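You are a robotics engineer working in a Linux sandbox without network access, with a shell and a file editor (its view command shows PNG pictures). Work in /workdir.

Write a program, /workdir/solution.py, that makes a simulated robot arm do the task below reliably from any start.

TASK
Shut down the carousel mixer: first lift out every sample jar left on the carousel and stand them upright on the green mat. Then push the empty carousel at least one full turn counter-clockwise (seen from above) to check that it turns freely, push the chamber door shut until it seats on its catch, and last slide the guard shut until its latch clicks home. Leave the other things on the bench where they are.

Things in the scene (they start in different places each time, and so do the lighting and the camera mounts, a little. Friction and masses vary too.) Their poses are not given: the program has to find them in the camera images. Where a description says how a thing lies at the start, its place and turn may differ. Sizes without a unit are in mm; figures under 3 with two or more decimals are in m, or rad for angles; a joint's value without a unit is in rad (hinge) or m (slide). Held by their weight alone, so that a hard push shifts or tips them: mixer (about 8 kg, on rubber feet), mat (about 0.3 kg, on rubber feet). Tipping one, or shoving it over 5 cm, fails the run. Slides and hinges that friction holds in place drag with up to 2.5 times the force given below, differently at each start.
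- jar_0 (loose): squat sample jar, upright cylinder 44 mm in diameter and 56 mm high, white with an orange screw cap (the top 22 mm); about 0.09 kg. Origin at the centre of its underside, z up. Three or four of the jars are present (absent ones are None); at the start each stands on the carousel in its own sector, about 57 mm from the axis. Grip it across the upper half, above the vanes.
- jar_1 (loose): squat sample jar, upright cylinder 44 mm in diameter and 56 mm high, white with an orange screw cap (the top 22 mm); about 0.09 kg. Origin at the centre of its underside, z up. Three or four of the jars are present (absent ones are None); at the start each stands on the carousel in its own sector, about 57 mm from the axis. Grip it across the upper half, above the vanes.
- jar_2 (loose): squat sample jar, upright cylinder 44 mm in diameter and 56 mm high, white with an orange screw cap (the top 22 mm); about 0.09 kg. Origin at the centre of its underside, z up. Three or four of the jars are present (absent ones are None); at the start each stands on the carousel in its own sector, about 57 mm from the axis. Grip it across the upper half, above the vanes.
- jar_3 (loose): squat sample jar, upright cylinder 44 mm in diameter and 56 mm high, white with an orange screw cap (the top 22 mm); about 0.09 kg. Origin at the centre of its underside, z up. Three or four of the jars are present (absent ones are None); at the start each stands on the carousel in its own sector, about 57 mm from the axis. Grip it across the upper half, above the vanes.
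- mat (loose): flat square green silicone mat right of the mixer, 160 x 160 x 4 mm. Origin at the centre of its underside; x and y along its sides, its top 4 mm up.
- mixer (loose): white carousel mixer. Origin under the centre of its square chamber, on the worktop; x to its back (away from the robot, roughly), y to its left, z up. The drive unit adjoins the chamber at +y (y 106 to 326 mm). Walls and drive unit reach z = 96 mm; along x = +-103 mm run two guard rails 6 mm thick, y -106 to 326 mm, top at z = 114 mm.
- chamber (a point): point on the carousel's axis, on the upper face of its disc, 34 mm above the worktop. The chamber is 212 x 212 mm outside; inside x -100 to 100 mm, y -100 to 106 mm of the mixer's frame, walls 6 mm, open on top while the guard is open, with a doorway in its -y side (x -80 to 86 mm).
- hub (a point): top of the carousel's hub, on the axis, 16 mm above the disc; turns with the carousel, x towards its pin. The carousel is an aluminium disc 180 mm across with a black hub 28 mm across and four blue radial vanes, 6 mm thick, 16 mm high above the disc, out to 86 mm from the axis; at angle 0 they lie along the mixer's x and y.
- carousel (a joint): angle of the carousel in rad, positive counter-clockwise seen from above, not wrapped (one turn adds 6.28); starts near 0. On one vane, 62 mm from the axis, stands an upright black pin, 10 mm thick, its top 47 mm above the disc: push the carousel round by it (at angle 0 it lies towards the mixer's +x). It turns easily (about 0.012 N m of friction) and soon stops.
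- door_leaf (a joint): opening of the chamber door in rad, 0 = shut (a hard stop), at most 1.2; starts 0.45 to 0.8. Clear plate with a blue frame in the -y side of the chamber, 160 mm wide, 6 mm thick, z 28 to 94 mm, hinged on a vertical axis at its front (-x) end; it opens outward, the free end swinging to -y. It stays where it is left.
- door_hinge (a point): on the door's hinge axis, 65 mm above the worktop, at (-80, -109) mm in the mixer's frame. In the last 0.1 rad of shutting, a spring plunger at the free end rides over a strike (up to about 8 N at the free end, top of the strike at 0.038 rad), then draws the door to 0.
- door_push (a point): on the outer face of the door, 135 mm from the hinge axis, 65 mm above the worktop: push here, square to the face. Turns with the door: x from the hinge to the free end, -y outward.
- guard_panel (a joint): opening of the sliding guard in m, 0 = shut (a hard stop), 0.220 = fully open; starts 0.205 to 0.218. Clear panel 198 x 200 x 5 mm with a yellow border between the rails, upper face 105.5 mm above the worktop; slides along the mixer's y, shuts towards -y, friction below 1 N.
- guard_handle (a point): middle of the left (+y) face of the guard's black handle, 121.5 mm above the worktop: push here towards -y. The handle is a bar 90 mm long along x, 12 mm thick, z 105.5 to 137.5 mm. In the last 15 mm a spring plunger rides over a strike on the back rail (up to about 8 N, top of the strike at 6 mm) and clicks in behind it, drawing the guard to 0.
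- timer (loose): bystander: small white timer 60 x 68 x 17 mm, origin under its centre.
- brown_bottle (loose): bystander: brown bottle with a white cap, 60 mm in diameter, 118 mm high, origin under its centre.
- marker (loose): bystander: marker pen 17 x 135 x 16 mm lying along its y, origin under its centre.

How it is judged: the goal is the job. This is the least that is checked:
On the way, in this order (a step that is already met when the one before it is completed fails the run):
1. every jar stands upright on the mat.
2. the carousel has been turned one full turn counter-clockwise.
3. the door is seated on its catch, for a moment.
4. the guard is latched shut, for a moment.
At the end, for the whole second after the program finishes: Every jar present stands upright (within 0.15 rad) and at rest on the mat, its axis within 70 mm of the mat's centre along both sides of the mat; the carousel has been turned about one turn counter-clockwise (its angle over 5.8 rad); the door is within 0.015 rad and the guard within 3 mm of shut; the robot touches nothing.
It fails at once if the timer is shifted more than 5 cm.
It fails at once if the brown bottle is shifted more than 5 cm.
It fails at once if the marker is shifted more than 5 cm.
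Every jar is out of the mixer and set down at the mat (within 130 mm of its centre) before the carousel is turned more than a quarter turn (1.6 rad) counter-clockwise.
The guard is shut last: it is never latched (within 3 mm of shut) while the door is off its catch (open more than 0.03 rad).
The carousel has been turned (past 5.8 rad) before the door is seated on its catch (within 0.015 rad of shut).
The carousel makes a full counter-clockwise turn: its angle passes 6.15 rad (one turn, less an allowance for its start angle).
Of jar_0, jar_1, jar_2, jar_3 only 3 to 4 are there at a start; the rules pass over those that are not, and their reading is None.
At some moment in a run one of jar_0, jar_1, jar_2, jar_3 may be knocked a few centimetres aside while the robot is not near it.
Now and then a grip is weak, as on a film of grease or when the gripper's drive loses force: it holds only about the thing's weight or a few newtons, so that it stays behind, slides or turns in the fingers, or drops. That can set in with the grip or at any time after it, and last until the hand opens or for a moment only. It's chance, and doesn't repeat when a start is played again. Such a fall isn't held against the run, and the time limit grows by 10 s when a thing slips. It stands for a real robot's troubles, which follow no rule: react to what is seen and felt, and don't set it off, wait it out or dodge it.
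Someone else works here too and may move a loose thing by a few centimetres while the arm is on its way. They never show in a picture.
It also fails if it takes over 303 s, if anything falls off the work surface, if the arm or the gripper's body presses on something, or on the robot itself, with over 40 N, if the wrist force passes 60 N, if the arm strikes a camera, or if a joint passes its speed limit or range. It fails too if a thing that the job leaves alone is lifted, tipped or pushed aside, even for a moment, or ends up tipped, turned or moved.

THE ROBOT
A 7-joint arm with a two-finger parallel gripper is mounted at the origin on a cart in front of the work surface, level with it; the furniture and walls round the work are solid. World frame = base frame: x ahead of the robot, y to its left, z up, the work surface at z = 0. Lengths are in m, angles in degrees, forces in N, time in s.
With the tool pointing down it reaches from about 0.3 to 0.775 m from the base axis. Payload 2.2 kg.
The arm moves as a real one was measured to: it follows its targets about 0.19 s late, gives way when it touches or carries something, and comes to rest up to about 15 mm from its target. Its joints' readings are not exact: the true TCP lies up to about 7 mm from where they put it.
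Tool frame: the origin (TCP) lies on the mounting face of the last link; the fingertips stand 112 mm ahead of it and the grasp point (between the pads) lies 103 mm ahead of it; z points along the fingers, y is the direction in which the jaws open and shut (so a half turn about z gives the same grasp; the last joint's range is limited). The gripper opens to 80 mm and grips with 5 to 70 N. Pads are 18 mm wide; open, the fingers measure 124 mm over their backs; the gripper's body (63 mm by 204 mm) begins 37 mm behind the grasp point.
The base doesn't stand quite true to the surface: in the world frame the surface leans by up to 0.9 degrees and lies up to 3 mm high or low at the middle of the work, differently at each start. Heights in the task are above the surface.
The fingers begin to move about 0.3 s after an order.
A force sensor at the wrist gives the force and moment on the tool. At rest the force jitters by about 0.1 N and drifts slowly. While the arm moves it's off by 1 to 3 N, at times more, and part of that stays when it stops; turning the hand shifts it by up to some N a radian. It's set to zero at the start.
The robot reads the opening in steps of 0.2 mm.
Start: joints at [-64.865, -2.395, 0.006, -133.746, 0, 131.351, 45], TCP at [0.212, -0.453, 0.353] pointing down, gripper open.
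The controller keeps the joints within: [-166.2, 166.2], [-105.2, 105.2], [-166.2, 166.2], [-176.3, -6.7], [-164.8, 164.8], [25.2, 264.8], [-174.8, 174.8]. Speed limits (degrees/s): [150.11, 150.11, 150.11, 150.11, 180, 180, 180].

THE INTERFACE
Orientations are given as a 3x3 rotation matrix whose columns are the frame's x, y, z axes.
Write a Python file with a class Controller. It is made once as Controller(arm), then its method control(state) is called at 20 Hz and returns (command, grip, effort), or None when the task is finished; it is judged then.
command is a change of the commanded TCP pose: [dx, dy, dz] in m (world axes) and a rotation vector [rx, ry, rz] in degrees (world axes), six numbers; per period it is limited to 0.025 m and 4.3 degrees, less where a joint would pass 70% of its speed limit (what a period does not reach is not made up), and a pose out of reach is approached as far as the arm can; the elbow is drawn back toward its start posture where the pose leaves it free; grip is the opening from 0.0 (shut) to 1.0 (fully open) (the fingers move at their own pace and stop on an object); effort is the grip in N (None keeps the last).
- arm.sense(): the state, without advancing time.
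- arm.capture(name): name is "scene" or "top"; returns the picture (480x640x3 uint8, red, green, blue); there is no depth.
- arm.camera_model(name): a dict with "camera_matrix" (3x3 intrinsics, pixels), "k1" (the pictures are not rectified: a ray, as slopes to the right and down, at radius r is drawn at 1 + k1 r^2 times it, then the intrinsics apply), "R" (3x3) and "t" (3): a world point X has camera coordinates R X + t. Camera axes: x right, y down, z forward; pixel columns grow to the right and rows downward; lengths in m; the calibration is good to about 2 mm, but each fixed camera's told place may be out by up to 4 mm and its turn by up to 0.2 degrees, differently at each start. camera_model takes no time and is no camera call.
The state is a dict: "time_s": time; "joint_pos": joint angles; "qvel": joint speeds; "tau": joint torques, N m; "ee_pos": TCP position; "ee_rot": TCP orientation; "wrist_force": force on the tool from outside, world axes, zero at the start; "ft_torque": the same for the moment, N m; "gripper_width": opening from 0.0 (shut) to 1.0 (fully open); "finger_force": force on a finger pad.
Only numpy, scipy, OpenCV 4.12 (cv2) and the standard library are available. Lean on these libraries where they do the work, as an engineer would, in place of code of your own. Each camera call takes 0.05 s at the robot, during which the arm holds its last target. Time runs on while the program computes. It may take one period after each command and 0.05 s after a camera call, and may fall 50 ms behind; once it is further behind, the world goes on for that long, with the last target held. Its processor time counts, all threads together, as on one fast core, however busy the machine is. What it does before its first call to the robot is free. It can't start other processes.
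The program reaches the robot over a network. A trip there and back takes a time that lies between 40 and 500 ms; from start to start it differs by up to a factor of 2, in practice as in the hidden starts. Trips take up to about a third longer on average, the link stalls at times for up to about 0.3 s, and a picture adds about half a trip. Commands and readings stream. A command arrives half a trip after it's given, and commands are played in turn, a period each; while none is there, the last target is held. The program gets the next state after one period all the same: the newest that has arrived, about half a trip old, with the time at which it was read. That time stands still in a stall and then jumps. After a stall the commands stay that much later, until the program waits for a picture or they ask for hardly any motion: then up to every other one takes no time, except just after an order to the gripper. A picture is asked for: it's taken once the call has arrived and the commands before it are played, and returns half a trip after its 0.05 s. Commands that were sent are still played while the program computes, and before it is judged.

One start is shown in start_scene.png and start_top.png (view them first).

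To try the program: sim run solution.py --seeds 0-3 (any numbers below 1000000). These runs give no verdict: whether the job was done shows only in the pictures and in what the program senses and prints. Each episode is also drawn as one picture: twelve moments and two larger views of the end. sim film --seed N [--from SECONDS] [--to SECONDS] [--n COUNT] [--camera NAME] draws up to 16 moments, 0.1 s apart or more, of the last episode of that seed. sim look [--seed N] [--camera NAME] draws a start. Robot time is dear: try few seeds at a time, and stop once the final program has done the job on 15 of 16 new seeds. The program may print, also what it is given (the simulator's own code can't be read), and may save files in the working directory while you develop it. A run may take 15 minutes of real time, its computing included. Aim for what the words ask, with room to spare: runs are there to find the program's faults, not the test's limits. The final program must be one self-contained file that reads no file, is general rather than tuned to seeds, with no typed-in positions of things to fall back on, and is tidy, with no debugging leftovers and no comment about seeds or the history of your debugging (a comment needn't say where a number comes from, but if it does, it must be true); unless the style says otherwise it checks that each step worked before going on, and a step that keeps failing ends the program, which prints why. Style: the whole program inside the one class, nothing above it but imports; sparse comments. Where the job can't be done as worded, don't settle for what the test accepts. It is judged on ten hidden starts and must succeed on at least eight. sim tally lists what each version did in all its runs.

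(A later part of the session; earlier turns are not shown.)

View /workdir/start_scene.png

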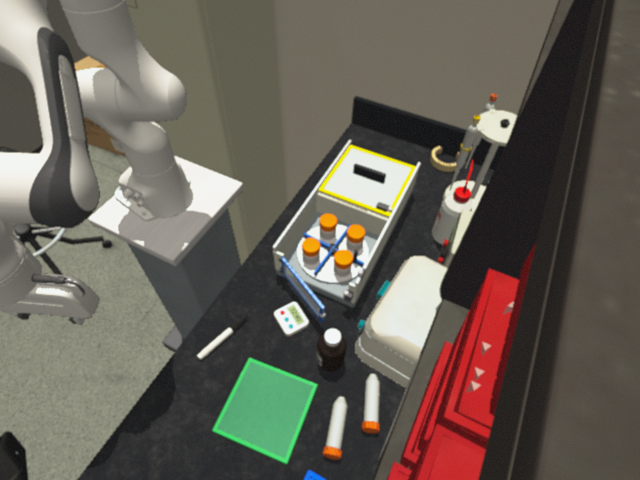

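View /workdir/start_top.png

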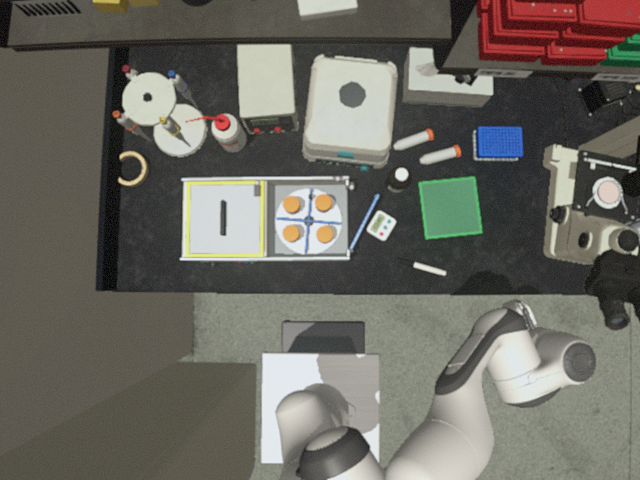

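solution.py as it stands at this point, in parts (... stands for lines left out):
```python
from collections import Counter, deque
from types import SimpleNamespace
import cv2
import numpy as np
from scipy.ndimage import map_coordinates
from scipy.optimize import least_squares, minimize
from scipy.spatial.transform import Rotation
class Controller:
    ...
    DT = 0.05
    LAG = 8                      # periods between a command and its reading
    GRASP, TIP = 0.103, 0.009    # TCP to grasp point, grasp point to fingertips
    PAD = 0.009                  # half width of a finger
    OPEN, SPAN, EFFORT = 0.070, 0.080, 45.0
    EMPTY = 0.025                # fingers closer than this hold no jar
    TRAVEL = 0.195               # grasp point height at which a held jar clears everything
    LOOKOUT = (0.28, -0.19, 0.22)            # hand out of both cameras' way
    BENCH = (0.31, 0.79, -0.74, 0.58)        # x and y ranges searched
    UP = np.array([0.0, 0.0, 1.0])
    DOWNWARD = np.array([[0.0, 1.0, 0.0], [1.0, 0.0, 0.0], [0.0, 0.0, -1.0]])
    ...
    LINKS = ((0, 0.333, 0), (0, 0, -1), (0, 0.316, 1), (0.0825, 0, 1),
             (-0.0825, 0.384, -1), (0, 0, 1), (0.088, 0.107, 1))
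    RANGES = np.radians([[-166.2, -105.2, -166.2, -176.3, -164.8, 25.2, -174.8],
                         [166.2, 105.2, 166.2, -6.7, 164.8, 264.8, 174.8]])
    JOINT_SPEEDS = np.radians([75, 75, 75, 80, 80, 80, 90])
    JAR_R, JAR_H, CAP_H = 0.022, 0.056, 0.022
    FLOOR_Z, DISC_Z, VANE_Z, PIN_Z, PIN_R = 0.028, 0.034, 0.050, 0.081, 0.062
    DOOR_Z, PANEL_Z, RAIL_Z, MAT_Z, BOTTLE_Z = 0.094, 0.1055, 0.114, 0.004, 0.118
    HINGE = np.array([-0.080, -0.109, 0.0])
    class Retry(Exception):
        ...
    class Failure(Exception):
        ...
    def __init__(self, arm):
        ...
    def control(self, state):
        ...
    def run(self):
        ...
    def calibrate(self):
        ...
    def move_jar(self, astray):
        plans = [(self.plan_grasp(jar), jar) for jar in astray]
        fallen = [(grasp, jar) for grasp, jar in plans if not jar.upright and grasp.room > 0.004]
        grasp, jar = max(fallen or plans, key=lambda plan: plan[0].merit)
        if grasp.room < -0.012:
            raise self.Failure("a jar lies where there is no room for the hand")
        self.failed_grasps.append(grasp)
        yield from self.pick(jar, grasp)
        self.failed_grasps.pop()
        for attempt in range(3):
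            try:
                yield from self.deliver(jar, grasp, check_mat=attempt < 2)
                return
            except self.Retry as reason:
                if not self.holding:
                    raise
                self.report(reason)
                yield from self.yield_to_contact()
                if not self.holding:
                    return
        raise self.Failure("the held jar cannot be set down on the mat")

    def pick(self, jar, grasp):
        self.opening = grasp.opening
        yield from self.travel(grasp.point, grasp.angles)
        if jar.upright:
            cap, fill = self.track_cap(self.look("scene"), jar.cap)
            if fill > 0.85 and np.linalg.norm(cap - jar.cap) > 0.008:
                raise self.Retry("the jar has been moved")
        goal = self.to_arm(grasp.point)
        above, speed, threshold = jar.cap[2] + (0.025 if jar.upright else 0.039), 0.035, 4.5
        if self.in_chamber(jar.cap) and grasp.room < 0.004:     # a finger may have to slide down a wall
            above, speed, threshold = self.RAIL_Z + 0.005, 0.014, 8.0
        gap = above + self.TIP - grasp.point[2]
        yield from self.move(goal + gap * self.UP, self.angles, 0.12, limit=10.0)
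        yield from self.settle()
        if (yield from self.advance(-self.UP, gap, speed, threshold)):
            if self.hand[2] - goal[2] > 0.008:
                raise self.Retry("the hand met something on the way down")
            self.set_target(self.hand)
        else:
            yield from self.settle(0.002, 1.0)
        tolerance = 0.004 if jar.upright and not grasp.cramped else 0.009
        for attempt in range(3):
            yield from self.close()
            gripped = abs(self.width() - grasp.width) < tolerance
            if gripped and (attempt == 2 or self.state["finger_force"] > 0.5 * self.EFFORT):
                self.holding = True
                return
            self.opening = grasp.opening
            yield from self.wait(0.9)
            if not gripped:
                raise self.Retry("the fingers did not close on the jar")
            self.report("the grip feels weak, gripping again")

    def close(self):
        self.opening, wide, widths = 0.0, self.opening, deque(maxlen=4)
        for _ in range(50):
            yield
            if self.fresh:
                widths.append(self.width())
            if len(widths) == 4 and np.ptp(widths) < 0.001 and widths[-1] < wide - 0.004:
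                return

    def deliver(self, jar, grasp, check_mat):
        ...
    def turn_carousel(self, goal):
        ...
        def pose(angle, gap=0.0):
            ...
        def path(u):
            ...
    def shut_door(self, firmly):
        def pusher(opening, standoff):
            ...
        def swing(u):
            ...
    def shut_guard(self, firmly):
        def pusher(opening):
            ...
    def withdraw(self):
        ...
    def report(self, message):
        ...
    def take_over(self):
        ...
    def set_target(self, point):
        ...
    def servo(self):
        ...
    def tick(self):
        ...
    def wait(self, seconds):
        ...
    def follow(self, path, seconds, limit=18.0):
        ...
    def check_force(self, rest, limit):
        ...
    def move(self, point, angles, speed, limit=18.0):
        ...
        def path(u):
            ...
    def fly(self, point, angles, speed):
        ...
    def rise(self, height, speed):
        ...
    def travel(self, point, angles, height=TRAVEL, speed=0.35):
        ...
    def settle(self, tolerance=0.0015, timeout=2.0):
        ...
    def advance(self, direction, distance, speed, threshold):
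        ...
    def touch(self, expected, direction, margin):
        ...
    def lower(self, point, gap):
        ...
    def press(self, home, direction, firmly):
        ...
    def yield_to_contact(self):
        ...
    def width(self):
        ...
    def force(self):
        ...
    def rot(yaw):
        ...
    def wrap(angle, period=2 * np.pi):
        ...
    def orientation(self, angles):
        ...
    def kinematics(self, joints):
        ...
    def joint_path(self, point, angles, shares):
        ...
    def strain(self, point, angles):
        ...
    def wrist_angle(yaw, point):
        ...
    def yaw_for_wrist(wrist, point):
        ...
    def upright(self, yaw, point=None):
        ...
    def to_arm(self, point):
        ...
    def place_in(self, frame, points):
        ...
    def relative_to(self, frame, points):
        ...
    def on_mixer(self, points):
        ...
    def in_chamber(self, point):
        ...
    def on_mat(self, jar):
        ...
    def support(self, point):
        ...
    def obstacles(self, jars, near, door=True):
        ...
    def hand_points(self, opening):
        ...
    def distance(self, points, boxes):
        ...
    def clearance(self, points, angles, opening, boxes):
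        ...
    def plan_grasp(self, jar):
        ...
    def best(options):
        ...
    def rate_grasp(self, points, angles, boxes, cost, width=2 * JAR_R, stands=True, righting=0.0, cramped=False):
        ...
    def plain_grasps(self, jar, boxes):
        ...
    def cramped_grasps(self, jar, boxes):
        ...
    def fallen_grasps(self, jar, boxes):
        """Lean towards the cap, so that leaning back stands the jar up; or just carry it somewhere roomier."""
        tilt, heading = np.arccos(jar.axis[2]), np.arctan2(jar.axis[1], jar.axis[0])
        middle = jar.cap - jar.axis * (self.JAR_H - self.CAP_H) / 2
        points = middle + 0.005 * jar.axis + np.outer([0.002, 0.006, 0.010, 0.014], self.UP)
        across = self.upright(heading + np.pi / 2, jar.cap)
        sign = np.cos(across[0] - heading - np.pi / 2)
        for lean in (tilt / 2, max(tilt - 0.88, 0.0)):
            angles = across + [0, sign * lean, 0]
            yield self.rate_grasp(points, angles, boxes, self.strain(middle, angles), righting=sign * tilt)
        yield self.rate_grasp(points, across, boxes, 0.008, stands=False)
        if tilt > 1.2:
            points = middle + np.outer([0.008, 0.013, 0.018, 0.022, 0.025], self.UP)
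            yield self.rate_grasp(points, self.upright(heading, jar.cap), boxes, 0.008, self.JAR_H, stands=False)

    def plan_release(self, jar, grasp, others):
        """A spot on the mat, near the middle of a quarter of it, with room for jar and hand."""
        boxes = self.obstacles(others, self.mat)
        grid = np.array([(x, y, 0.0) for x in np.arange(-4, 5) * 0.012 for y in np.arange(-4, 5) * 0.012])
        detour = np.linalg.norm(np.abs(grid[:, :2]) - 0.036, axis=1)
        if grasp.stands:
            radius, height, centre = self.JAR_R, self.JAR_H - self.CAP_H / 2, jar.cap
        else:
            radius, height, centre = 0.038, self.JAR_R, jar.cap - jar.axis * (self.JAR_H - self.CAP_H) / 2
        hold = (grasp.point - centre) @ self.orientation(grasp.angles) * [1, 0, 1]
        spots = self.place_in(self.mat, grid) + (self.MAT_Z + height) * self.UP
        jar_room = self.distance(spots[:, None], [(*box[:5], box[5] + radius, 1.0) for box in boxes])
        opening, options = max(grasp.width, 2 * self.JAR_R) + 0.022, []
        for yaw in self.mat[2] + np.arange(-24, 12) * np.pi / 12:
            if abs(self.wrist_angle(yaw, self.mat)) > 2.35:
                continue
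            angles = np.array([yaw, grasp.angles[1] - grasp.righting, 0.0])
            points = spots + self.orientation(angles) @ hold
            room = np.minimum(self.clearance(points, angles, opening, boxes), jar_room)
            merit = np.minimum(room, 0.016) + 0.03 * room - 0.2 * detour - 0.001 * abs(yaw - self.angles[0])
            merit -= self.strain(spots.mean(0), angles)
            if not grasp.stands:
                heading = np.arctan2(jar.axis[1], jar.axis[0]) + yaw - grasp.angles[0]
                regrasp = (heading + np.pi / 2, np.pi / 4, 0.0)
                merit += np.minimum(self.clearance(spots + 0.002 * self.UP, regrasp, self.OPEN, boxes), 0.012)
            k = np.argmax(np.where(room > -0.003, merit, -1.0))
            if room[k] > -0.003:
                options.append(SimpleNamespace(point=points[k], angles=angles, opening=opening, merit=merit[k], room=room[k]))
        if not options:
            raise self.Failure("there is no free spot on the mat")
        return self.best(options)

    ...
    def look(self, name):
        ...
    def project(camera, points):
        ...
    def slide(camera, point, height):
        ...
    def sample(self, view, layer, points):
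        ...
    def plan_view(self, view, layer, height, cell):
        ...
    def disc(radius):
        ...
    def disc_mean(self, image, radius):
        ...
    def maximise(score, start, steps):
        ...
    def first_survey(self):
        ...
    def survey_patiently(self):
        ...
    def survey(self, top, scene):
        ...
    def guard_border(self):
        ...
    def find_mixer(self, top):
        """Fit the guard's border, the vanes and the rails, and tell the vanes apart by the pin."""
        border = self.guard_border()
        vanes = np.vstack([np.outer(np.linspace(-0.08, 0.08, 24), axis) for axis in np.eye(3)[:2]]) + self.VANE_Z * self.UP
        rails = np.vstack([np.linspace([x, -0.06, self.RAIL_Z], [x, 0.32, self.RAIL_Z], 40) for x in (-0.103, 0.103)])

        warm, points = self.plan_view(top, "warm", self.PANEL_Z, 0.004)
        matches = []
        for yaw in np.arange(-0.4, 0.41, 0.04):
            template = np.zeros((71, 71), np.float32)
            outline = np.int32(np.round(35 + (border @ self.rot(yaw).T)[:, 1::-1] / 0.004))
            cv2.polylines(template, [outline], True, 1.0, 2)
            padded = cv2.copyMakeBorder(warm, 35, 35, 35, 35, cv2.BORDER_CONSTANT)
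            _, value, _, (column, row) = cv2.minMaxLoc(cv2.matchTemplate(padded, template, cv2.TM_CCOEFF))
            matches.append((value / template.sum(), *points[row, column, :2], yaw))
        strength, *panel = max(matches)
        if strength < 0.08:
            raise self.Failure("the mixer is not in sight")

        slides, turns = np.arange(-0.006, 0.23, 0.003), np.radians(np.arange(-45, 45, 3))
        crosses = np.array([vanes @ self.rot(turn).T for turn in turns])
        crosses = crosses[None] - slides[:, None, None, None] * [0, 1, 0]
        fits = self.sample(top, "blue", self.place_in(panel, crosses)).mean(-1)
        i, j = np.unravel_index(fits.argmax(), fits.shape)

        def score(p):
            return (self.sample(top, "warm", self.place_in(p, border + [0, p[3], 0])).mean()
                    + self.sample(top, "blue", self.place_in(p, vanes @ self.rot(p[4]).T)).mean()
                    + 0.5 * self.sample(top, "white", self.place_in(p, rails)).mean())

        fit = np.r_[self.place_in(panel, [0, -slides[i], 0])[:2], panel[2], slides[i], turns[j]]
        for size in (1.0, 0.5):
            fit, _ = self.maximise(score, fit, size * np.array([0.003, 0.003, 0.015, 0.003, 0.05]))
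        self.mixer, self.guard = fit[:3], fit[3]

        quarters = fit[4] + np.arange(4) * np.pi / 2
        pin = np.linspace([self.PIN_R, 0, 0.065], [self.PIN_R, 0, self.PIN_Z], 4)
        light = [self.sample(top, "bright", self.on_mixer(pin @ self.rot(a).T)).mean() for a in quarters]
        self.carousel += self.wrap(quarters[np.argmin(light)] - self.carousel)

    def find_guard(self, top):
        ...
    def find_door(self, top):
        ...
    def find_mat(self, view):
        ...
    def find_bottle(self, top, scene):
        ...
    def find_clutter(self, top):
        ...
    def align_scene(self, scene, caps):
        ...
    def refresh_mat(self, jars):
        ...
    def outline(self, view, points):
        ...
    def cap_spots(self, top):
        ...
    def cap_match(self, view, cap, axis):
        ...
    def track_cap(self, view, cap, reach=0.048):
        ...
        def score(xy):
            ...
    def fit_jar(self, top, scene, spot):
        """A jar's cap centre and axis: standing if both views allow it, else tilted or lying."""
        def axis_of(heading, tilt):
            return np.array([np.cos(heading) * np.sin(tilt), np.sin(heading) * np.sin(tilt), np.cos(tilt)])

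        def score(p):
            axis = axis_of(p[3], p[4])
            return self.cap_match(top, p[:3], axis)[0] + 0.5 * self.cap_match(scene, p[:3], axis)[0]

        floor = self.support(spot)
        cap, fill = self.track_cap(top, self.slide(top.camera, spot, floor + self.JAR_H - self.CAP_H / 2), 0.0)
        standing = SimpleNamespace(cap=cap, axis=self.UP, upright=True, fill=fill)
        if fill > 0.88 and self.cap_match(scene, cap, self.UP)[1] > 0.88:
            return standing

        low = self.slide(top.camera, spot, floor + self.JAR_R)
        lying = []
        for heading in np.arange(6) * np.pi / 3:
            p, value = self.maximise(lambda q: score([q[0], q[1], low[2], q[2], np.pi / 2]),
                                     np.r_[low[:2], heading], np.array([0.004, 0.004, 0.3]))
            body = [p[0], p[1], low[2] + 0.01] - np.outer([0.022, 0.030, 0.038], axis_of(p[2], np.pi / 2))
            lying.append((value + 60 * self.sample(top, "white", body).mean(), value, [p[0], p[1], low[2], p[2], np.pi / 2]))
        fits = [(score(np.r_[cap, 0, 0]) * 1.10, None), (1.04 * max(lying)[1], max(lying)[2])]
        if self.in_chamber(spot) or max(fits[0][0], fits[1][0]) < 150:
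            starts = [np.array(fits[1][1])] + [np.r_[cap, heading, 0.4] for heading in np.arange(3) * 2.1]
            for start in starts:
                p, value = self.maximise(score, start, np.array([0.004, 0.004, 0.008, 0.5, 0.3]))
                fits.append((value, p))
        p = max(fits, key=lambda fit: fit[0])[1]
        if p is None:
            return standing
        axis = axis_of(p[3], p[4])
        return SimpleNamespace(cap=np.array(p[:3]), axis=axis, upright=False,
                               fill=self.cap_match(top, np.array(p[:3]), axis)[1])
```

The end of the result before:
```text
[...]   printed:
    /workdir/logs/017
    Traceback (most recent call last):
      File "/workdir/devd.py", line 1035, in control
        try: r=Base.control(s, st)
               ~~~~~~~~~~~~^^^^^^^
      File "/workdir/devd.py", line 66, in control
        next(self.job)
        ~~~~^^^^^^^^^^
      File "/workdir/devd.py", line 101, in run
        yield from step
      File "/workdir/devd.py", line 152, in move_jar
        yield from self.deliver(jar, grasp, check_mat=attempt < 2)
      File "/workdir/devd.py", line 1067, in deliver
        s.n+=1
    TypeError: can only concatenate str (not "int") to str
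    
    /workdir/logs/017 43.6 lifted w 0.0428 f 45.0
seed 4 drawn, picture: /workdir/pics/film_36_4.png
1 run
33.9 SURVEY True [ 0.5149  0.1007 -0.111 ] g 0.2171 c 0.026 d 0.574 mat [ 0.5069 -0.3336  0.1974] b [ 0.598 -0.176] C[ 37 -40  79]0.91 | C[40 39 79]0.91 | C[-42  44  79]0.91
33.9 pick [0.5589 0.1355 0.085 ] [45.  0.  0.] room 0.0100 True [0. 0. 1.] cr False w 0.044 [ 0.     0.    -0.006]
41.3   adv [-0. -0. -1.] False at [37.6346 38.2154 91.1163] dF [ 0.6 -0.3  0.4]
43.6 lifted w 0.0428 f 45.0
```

```bash
cd /workdir; python3 - <<'E'
s=open('solution.py').read()
def rep(a,b):
    global s
    assert a in s,a
    s=s.replace(a,b)
rep("angles=angles, opening=opening, merit=merit[k], room=room[k]))","angles=angles, opening=opening,\n                                               merit=merit[k], room=room[k]))")
rep("for axis in np.eye(3)[:2]]) + self.VANE_Z * self.UP\n","for axis in np.eye(3)[:2]])\n        vanes[:, 2] = self.VANE_Z\n")
rep('''            lying.append((value + 60 * self.sample(top, "white", body).mean(), value, [p[0], p[1], low[2], p[2], np.pi / 2]))
''','''            whiteness = self.sample(top, "white", body).mean()      # tells on which side the body lies
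            lying.append((value + 60 * whiteness, value, [p[0], p[1], low[2], p[2], np.pi / 2]))
''')
rep('''            padded = cv2.copyMakeBorder(warm, 35, 35, 35, 35, cv2.BORDER_CONSTANT)
''','')
rep("        matches = []\n","        padded, matches = cv2.copyMakeBorder(warm, 35, 35, 35, 35, cv2.BORDER_CONSTANT), []\n")
open('solution.py','w').write(s)
E
sed -i 's/^    n=0/    k=0/; s/s\.n+=1/s.k+=1/; s/s\.n in DROPS/s.k in DROPS/; s/DROPS\[s\.n\]/DROPS[s.k]/' drop.txt
(cat solution.py wrap.txt drop.txt; echo "DROPS={1:(lambda s:s.on_mixer([-.045,-.012,0]),0,.135),3:(lambda s:s.on_mixer([.012,-.03,0]),0,.135)}") > devd.py; sim run devd.py --seeds 4 | cut -c1-200; tail -n +13 logs/018.txt | grep -v track | cut -c1-260
```

```text
seed 4: ran (115.22 s, 2.01 s of it while the program computed)
  peaks (forces smoothed over 0.04 s; joint_speed as a share of its limit): {'wrist_N': 18.04, 'joint_speed': 0.46}
  printed:
    /workdir/logs/018
    48 s: moving the jars: TEST DROP
    86 s: moving the jars: TEST DROP
    98 s: moving the jars: the hand met something on the way down
    110 s: moving the jars: the hand met something on the way down
    Stopped: a jar lies where there is no room for the hand
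    /workdir/logs/018 113.3 SURVEY True [ 0.5149  0.1008 -0.111 ] g 0.2174 c 0.011 d 0.676 mat [ 0.5067 -0.3336  0.2013] b [ 0.598 -0.176] M[-35 -31  49]0.97 | C[-51 -82  50]0.90 AX[-0.1484 -0.9889  0
seed 4 drawn, picture: /workdir/pics/film_37_4.png
1 run
33.9 SURVEY True [ 0.5149  0.1007 -0.1109] g 0.2175 c 0.026 d 0.576 mat [ 0.5069 -0.3336  0.1974] b [ 0.598 -0.176] C[40 40 79]0.91 | C[ 37 -40  79]0.91 | C[-42  44  79]0.91
33.9 pick [0.5589 0.1355 0.085 ] [45.  0.  0.] room 0.0100 True [0. 0. 1.] cr False w 0.044 [ 0.     0.    -0.006]
41.1   adv [-0. -0. -1.] False at [38.9612 38.7429 89.5638] dF [-0.3 -0.1 -0.4]
42.5 lifted w 0.0430 f 45.0
48.0 REPORT moving the jars: TEST DROP
51.2 SURVEY True [ 0.5149  0.1006 -0.1108] g 0.2176 c 0.016 d 0.576 mat [ 0.5067 -0.3337  0.1974] b [ 0.598 -0.176] C[-42  44  79]0.91 | C[ 37 -40  79]0.91 | C[-51 -82  50]0.91 AX[-0.1368 -0.9906  0.    ]
51.2 pick [0.5473 0.0566 0.074 ] [-82.   0.   0.] room 0.0101 True [0. 0. 1.] cr False w 0.044 [0.    0.    0.005]
59.7   adv [-0. -0. -1.] False at [ 33.5683 -40.4991  74.9185] dF [ 0.1  0.3 -0.1]
61.1 lifted w 0.0430 f 45.0
63.9 place [-0.036 -0.036  0.044] [-79.   0.   0.] room 0.0500
69.8   adv [-0. -0. -1.] True at [  15.0318 -476.7152   45.5711] dF [-0.5  1.   3.6]
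73.6 SURVEY True [ 0.5149  0.1006 -0.1108] g 0.2176 c 0.017 d 0.576 mat [ 0.5069 -0.3336  0.1974] b [ 0.598 -0.176] M[-36 -31  49]0.97 | C[-42  44  79]0.91 | C[-51 -82  50]0.90 AX[-0.1541 -0.9881  0.    ]
73.6 pick [0.4785 0.149  0.085 ] [-60.   0.   0.] room 0.0100 True [0. 0. 1.] cr False w 0.044 [ 0.     0.    -0.006]
78.7   adv [-0. -0. -1.] False at [-40.6252  44.1026  88.1616] dF [-0.1 -0.4 -0.6]
80.7 lifted w 0.0428 f 45.0
86.0 REPORT moving the jars: TEST DROP
89.3 SURVEY True [ 0.5149  0.1008 -0.1108] g 0.2174 c 0.010 d 0.582 mat [ 0.5071 -0.3336  0.1974] b [ 0.598 -0.176] M[-36 -31  49]0.97 | C[-51 -82  50]0.90 AX[-0.1561 -0.9877  0.    ] | C[ 87 -33  58]0.93 AX[-0.928   0.3635 -0.0816]
89.3 pick [0.4575 0.042  0.058 ] [-99.   0.   0.] room -0.0068 False [-0.1561 -0.9877  0.    ] cr False w 0.056 [ 0.    -0.017 -0.008]
97.9   adv [-0. -0. -1.] True at [-48.8365 -62.673   82.4126] dF [2.7 3.8 8.6]
97.9 REPORT moving the jars: the hand met something on the way down
101.4 SURVEY True [ 0.515   0.1008 -0.1109] g 0.2174 c 0.010 d 0.678 mat [ 0.5067 -0.3337  0.1974] b [ 0.598 -0.176] M[-35 -31  49]0.97 | C[-51 -82  50]0.90 AX[-0.1529 -0.9882  0.    ] | C[ 87 -33  59]0.94 AX[-0.9426  0.3214 -0.0907]
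101.4 pick [0.4575 0.0421 0.058 ] [-99.   0.   0.] room -0.0061 False [-0.1529 -0.9882  0.    ] cr False w 0.056 [ 0.    -0.017 -0.008]
109.8   adv [-0. -0. -1.] True at [-49.4549 -62.7346  80.6886] dF [0.9 2.7 8.3]
109.8 REPORT moving the jars: the hand met something on the way down
113.3 SURVEY True [ 0.5149  0.1008 -0.111 ] g 0.2174 c 0.011 d 0.676 mat [ 0.5067 -0.3336  0.2013] b [ 0.598 -0.176] M[-35 -31  49]0.97 | C[-51 -82  50]0.90 AX[-0.1484 -0.9889  0.    ] | C[ 87 -33  59]0.93 AX[-0.9263  0.365  -0.0937]
```

```bash
cd /workdir; python3 - <<'E'
import pickle,numpy as np,cv2
d=pickle.load(open('logs/018.pkl','rb'));o=[]
for n,(a,b) in (('top',(165,240)),('scene',(175,285))):
    p=min([p for p in d['pics'] if p[1]==n],key=lambda p:abs(p[0]-89.3))
    o.append(cv2.resize(p[2][a:a+130,b:b+130],None,fx=6,fy=6,interpolation=cv2.INTER_CUBIC))
cv2.imwrite('m.png',np.hstack(o)[...,::-1])
E
```

View /workdir/m.png

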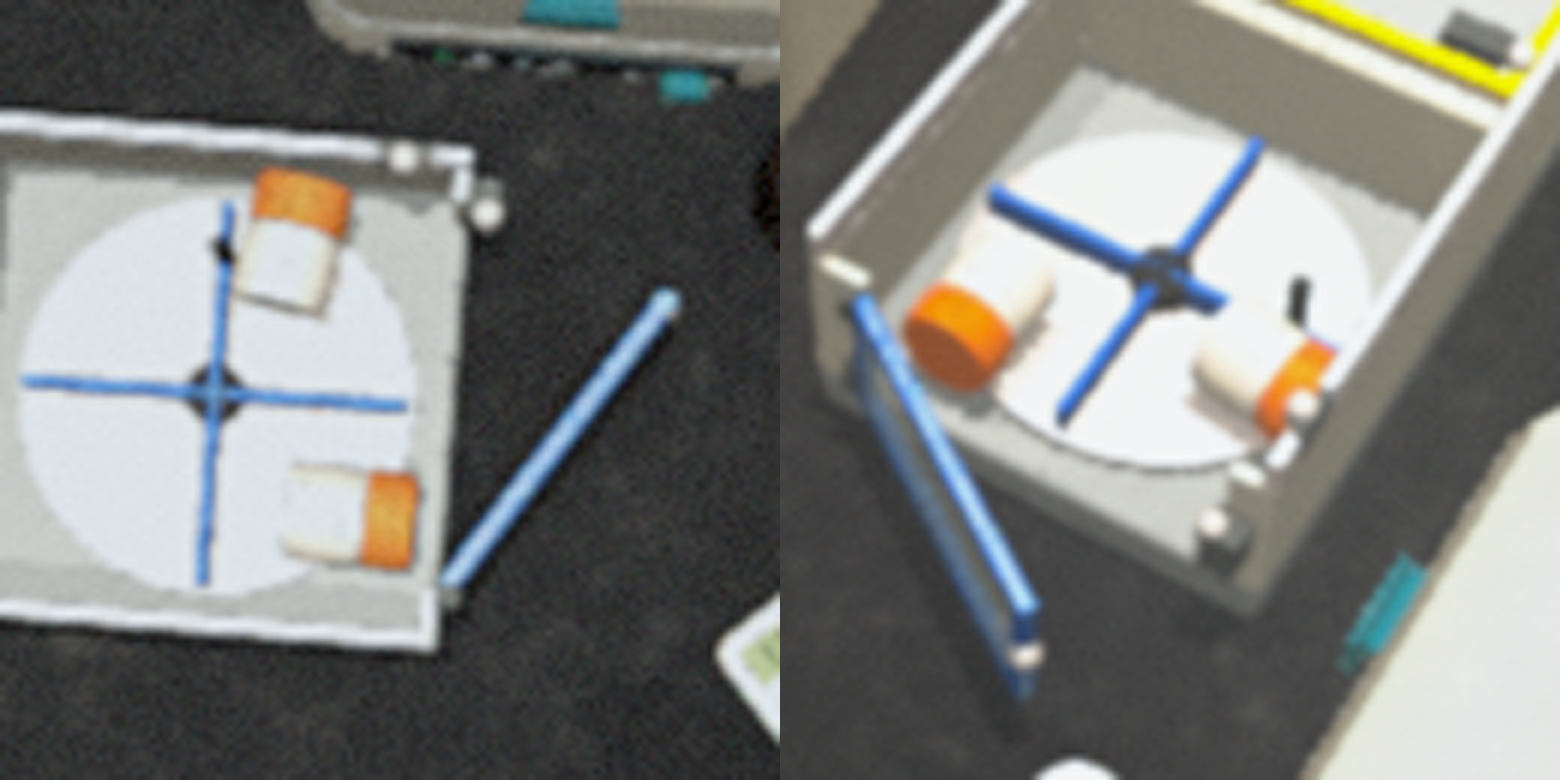

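```bash
cd /workdir; python3 - <<'E'
s=open('solution.py').read()
def between(a,b,new):
    global s
    i=s.index(a);j=s.index(b,i);s=s[:i]+new+s[j:]
def rep(a,b):
    global s
    assert a in s,a
    s=s.replace(a,b)
between("        yield self.rate_grasp(points, across, boxes, 0.008, stands=False)","    def plan_release",'''        frame = self.rot(heading).T
        sides = np.array([(x, y, z) for x in (-0.016, -0.008, 0.0, 0.008, 0.016) for y in (-0.003, 0.003)
                          for z in (0.004, 0.009, 0.014)])
        ends = np.array([(x, y, z) for x in (-0.003, 0.003) for y in (-0.012, 0.0, 0.012)
                         for z in (0.010, 0.015, 0.020, 0.024)])
        for cramped in (False, True):
            cost = 0.008 + 0.1 * np.abs(sides[:, 0])
            yield self.rate_grasp(middle + sides @ frame, across, boxes, cost, stands=False, cramped=cramped)
            if tilt > 1.2:
                cost = 0.008 + 0.1 * np.abs(ends[:, 1])
                yield self.rate_grasp(middle + ends @ frame, self.upright(heading, jar.cap), boxes, cost,
                                      self.JAR_H, stands=False, cramped=cramped)

''')
rep('''            return self.cap_match(top, p[:3], axis)[0] + 0.5 * self.cap_match(scene, p[:3], axis)[0]
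''','''            x, y, _ = self.relative_to(self.mixer, p[:3] - axis * (self.JAR_H - self.CAP_H / 2))
            in_wall = max(abs(x) - 0.100, y - 0.106, 0.0) if self.in_chamber(spot) else 0.0
            return self.cap_match(top, p[:3], axis)[0] + 0.5 * self.cap_match(scene, p[:3], axis)[0] - 3000 * in_wall
''')
rep("low = self.slide(top.camera, spot, floor + self.JAR_R)","low = self.slide(top.camera, spot, (self.DISC_Z if self.in_chamber(spot) else floor) + self.JAR_R)")
open('solution.py','w').write(s)
E
(cat solution.py wrap.txt drop.txt; echo "DROPS={1:(lambda s:s.on_mixer([-.045,-.012,0]),0,.135),3:(lambda s:s.on_mixer([.012,-.03,0]),0,.135)}") > devd.py; sim run devd.py --seeds 4 | cut -c1-200; tail -n +26 logs/019.txt | grep -v track | cut -c1-280
```

```text
seed 4: ran (108.42 s, 2.2 s of it while the program computed)
  peaks (forces smoothed over 0.04 s; joint_speed as a share of its limit): {'wrist_N': 35.82, 'joint_speed': 0.46}
  printed:
    /workdir/logs/019
    49 s: moving the jars: TEST DROP
    87 s: moving the jars: TEST DROP
    103 s: the hand met unexpected resistance
    105 s: the hand met unexpected resistance
    106 s: the hand met unexpected resistance
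    Stopped: the held jar cannot be set down on the mat
    /workdir/logs/019 106.2 REPORT the hand met unexpected resistance
seed 4 drawn, picture: /workdir/pics/film_38_4.png
1 run
74.5 SURVEY True [ 0.5149  0.1007 -0.111 ] g 0.2173 c 0.019 d 0.578 mat [ 0.5069 -0.3334  0.1974] b [ 0.598 -0.176] M[-35 -31  49]0.97 | C[-41  44  79]0.91 | C[-77 -87  47]0.86 AX[0.1647 0.9855 0.0404]
74.5 pick [0.4788 0.1492 0.085 ] [-60.   0.   0.] room 0.0100 True [0. 0. 1.] cr False w 0.044 [ 0.     0.    -0.006]
79.9   adv [-0. -0. -1.] False at [-39.9033  44.3233  87.8013] dF [0.4 0.1 0.1]
81.8 lifted w 0.0428 f 45.0
87.2 REPORT moving the jars: TEST DROP
90.5 SURVEY True [ 0.515   0.1006 -0.1107] g 0.2174 c 0.016 d 0.578 mat [ 0.5069 -0.3336  0.2013] b [ 0.598 -0.176] M[-35 -31  49]0.97 | C[-78 -86  46]0.87 AX[0.1617 0.9862 0.0357] | C[ 78 -32  58]0.96 AX[ 0.9374 -0.1822 -0.2967]
90.5 pick [0.5661 0.068  0.0675] [-101.    0.    0.] room -0.0008 False [ 0.9374 -0.1822 -0.2967] cr False w 0.044 [-0.0242 -0.003  -0.009 ]
101.3   adv [-0. -0. -1.] False at [ 54.5989 -26.7007  68.7675] dF [-0.2 -0.1 -0.2]
102.5 lifted w 0.0512 f 45.0
103.2 REPORT the hand met unexpected resistance
104.7 REPORT the hand met unexpected resistance
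106.2 REPORT the hand met unexpected resistance
```

```bash
cd /workdir; python3 - <<'E'
s=open('solution.py').read()
def rep(a,b):
    global s
    assert a in s,a
    s=s.replace(a,b)
rep("gripped = abs(self.width() - grasp.width) < tolerance","gripped = -tolerance < self.width() - grasp.width < 0.004")
rep('''        yield from self.pick(jar, grasp)
''','''        yield from self.pick(jar, grasp)
        yield from self.lift(grasp)
''')
rep('''    def close(self):''','''    def lift(self, grasp):
        try:
            yield from self.rise(self.TRAVEL, 0.12)
        except self.Retry:
            if self.holding:      # caught on something: let go rather than pull
                yield from self.yield_to_contact()
                self.holding, self.opening = False, grasp.opening
                yield from self.wait(0.9)
            raise

    def close(self):''')
rep('''        yield from self.lift(grasp)
        self.failed_grasps.pop()
''','''        self.failed_grasps.pop()
        yield from self.lift(grasp)
''')
rep('''            if self.holding:      # caught on something: let go rather than pull
''','''            if self.holding:      # caught on something: let go rather than pull
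                self.failed_grasps.append(grasp)
''')
rep('''            in_wall = max(abs(x) - 0.100, y - 0.106, 0.0) if self.in_chamber(spot) else 0.0
''','''            in_post = min(abs(x) - 0.065, -y - 0.100)
            in_wall = max(abs(x) - 0.100, y - 0.106, in_post, 0.0) if self.in_chamber(spot) else 0.0
''')
open('solution.py','w').write(s)
E
awk 'length>120' solution.py
(cat solution.py wrap.txt drop.txt; echo "DROPS={3:(lambda s:s.on_mixer([.012,-.03,0]),0,.135)}") > devd.py; sim run devd.py --seeds 4 | cut -c1-200; tail -n +30 logs/020.txt | grep -v track | cut -c1-280
```

```text
seed 4: ran (262.06 s, 4.07 s of it while the program computed)
  peaks (forces smoothed over 0.04 s; joint_speed as a share of its limit): {'wrist_N': 16.93, 'joint_speed': 0.6}
  printed:
    /workdir/logs/020
    91 s: moving the jars: TEST DROP
    175 s: moving the jars: the arm does not reach its target
    192 s: moving the jars: the arm does not reach its target
    Stopped: moving the jars has not worked in 11 attempts
    /workdir/logs/020 260.2 SURVEY True [ 0.5147  0.1012 -0.1115] g 0.2168 c 0.081 d 0.586 mat [ 0.5067 -0.3335  0.1974] b [ 0.598 -0.176] M[-31 -33  49]0.97 | M[40 39 49]0.97 | M[ 65 -57  26]0.99 AX[
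seed 4 drawn, picture: /workdir/pics/film_39_4.png
1 run
83.9   adv [-0. -0. -1.] False at [-43.2982  43.438   85.2021] dF [-0.2  0.1 -0.2]
85.2 lifted w 0.0430 f 45.0
90.5 REPORT moving the jars: TEST DROP
93.8 SURVEY True [ 0.5149  0.1007 -0.1109] g 0.2173 c 0.025 d 0.582 mat [ 0.5069 -0.3336  0.1974] b [ 0.598 -0.176] M[-32 -33  49]0.97 | M[40 39 49]0.97 | C[ 77 -29  56]0.96 AX[ 0.9157 -0.2301 -0.3296]
93.8 pick [0.5578 0.0737 0.0659] [-104.    0.    0.] room 0.0008 False [ 0.9157 -0.2301 -0.3296] cr False w 0.044 [-0.032  -0.003  -0.0096]
104.5   adv [-0. -0. -1.] False at [ 45.734  -22.0119  67.1914] dF [ 0.  -0.3 -0. ]
105.8 lifted w 0.0423 f 51.5
108.6 place [ 0.0367 -0.0367  0.03  ] [-124.    0.    0.] room 0.0140
114.5   adv [-0. -0. -1.] True at [  85.1762 -455.8572   37.5331] dF [-1.1  0.6  3.5]
118.5 SURVEY True [ 0.5147  0.1012 -0.1115] g 0.2168 c 0.081 d 0.586 mat [ 0.5068 -0.3336  0.2013] b [ 0.598 -0.176] M[-32 -33  49]0.97 | M[40 39 49]0.97 | M[ 63 -62  26]0.99 AX[ 0.7714 -0.6363  0.    ]
118.5 pick [ 0.5656 -0.3732  0.03  ] [-130.    0.    0.] room 0.0140 False [ 0.7714 -0.6363  0.    ] cr False w 0.044 [-0.017  0.003 -0.004]
125.3   adv [-0. -0. -1.] False at [ 101.3209 -464.6849   31.5998] dF [ 0.   0.6 -0.1]
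126.6 lifted w 0.0433 f 44.2
129.8 place [ 0.048 -0.048  0.03 ] [-123.    0.    0.] room 0.0140
136.0   adv [-0. -0. -1.] True at [  99.6031 -463.1883   29.8905] dF [-1.4  0.7  4.1]
140.2 SURVEY True [ 0.5147  0.1012 -0.1118] g 0.2168 c 0.081 d 0.586 mat [ 0.5067 -0.3337  0.1974] b [ 0.598 -0.176] M[-31 -33  49]0.97 | M[40 39 49]0.97 | M[ 62 -55  26]0.98 AX[ 0.8322 -0.5545  0.    ]
140.2 pick [ 0.5671 -0.3677  0.036 ] [-34.   0.   0.] room 0.0152 False [ 0.8322 -0.5545  0.    ] cr False w 0.056 [ 0.    -0.014 -0.01 ]
148.2   adv [-0. -0. -1.] False at [ 100.4697 -458.2979   36.3587] dF [-0.3 -0.2 -0.2]
149.4 lifted w 0.0553 f 44.9
152.5 place [ 0.048 -0.036  0.036] [-34.   0.   0.] room 0.0116
157.8   adv [-0. -0. -1.] True at [  98.5094 -453.1944   35.628 ] dF [-1.6  0.7  4. ]
161.9 SURVEY True [ 0.5147  0.1012 -0.1117] g 0.2168 c 0.081 d 0.586 mat [ 0.5069 -0.3336  0.1974] b [ 0.598 -0.176] M[-32 -33  49]0.97 | M[40 39 49]0.97 | M[ 58 -50  26]0.98 AX[ 0.8208 -0.5713  0.    ]
161.9 pick [ 0.5637 -0.3641  0.028 ] [-125.  -40.    0.] room 0.0230 True [ 0.8208 -0.5713  0.    ] cr False w 0.044 [-0.0105 -0.      0.0061]
175.1 REPORT moving the jars: the arm does not reach its target
178.8 SURVEY True [ 0.5147  0.1012 -0.1117] g 0.2167 c 0.081 d 0.586 mat [ 0.5068 -0.3336  0.2013] b [ 0.598 -0.176] M[-32 -33  49]0.97 | M[40 39 49]0.97 | M[ 58 -50  26]0.98 AX[ 0.8208 -0.5713  0.    ]
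178.8 pick [ 0.5637 -0.3641  0.028 ] [-125.  -40.    0.] room 0.0230 True [ 0.8208 -0.5713  0.    ] cr False w 0.044 [-0.0105 -0.      0.0061]
191.6 REPORT moving the jars: the arm does not reach its target
195.2 SURVEY True [ 0.5147  0.1012 -0.1118] g 0.2168 c 0.081 d 0.584 mat [ 0.5067 -0.3337  0.1974] b [ 0.598 -0.176] M[-31 -33  49]0.97 | M[40 39 49]0.97 | M[ 58 -50  26]0.98 AX[ 0.809  -0.5879  0.    ]
195.2 pick [ 0.5578 -0.3636  0.03  ] [-126.    0.    0.] room 0.0140 False [ 0.809  -0.5879  0.    ] cr False w 0.044 [-0.017  0.003 -0.004]
202.9   adv [-0. -0. -1.] False at [  91.1422 -455.3601   32.0769] dF [-0.   0.1 -0.4]
204.4 lifted w 0.0433 f 44.4
207.5 place [ 0.048 -0.048  0.03 ] [-124.    0.    0.] room 0.0140
212.7   adv [-0. -0. -1.] True at [ 101.8271 -464.5745   29.9085] dF [-1.1  1.   4. ]
216.9 SURVEY True [ 0.5147  0.1012 -0.1117] g 0.2168 c 0.081 d 0.586 mat [ 0.5069 -0.3336  0.1974] b [ 0.598 -0.176] M[-32 -33  49]0.97 | M[40 39 49]0.97 | M[ 64 -58  26]0.99 AX[ 0.8297 -0.5582  0.    ]
216.9 pick [ 0.5648 -0.3665  0.036 ] [-34.   0.   0.] room 0.0149 False [ 0.8297 -0.5582  0.    ] cr False w 0.056 [ 0.   -0.02 -0.01]
224.3   adv [-0. -0. -1.] False at [ 100.4036 -457.8871   38.5256] dF [-0.2 -0.  -0.3]
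225.6 lifted w 0.0556 f 44.6
228.7 place [ 0.048 -0.036  0.036] [-34.   0.   0.] room 0.0116
234.0   adv [-0. -0. -1.] True at [  98.6155 -453.0771   36.0097] dF [-0.9  1.   4.1]
238.1 SURVEY True [ 0.5147  0.1012 -0.1117] g 0.2167 c 0.081 d 0.586 mat [ 0.5069 -0.3334  0.1974] b [ 0.598 -0.176] M[-32 -33  49]0.97 | M[40 39 49]0.97 | M[ 59 -49  26]0.98 AX[ 0.821 -0.571  0.   ]
238.1 pick [ 0.5625 -0.3576  0.03  ] [-125.    0.    0.] room 0.0140 False [ 0.821 -0.571  0.   ] cr False w 0.044 [-0.017 -0.003 -0.004]
246.2   adv [-0. -0. -1.] False at [  94.7993 -448.7912   30.0901] dF [-0.3 -0.2 -0.2]
247.5 lifted w 0.0435 f 44.0
250.5 place [ 0.048 -0.048  0.03 ] [-124.    0.    0.] room 0.0140
256.0   adv [-0. -0. -1.] True at [ 102.1437 -464.5116   29.9902] dF [-1.2  0.5  3.9]
260.2 SURVEY True [ 0.5147  0.1012 -0.1115] g 0.2168 c 0.081 d 0.586 mat [ 0.5067 -0.3335  0.1974] b [ 0.598 -0.176] M[-31 -33  49]0.97 | M[40 39 49]0.97 | M[ 65 -57  26]0.99 AX[ 0.8338 -0.552   0.    ]
```

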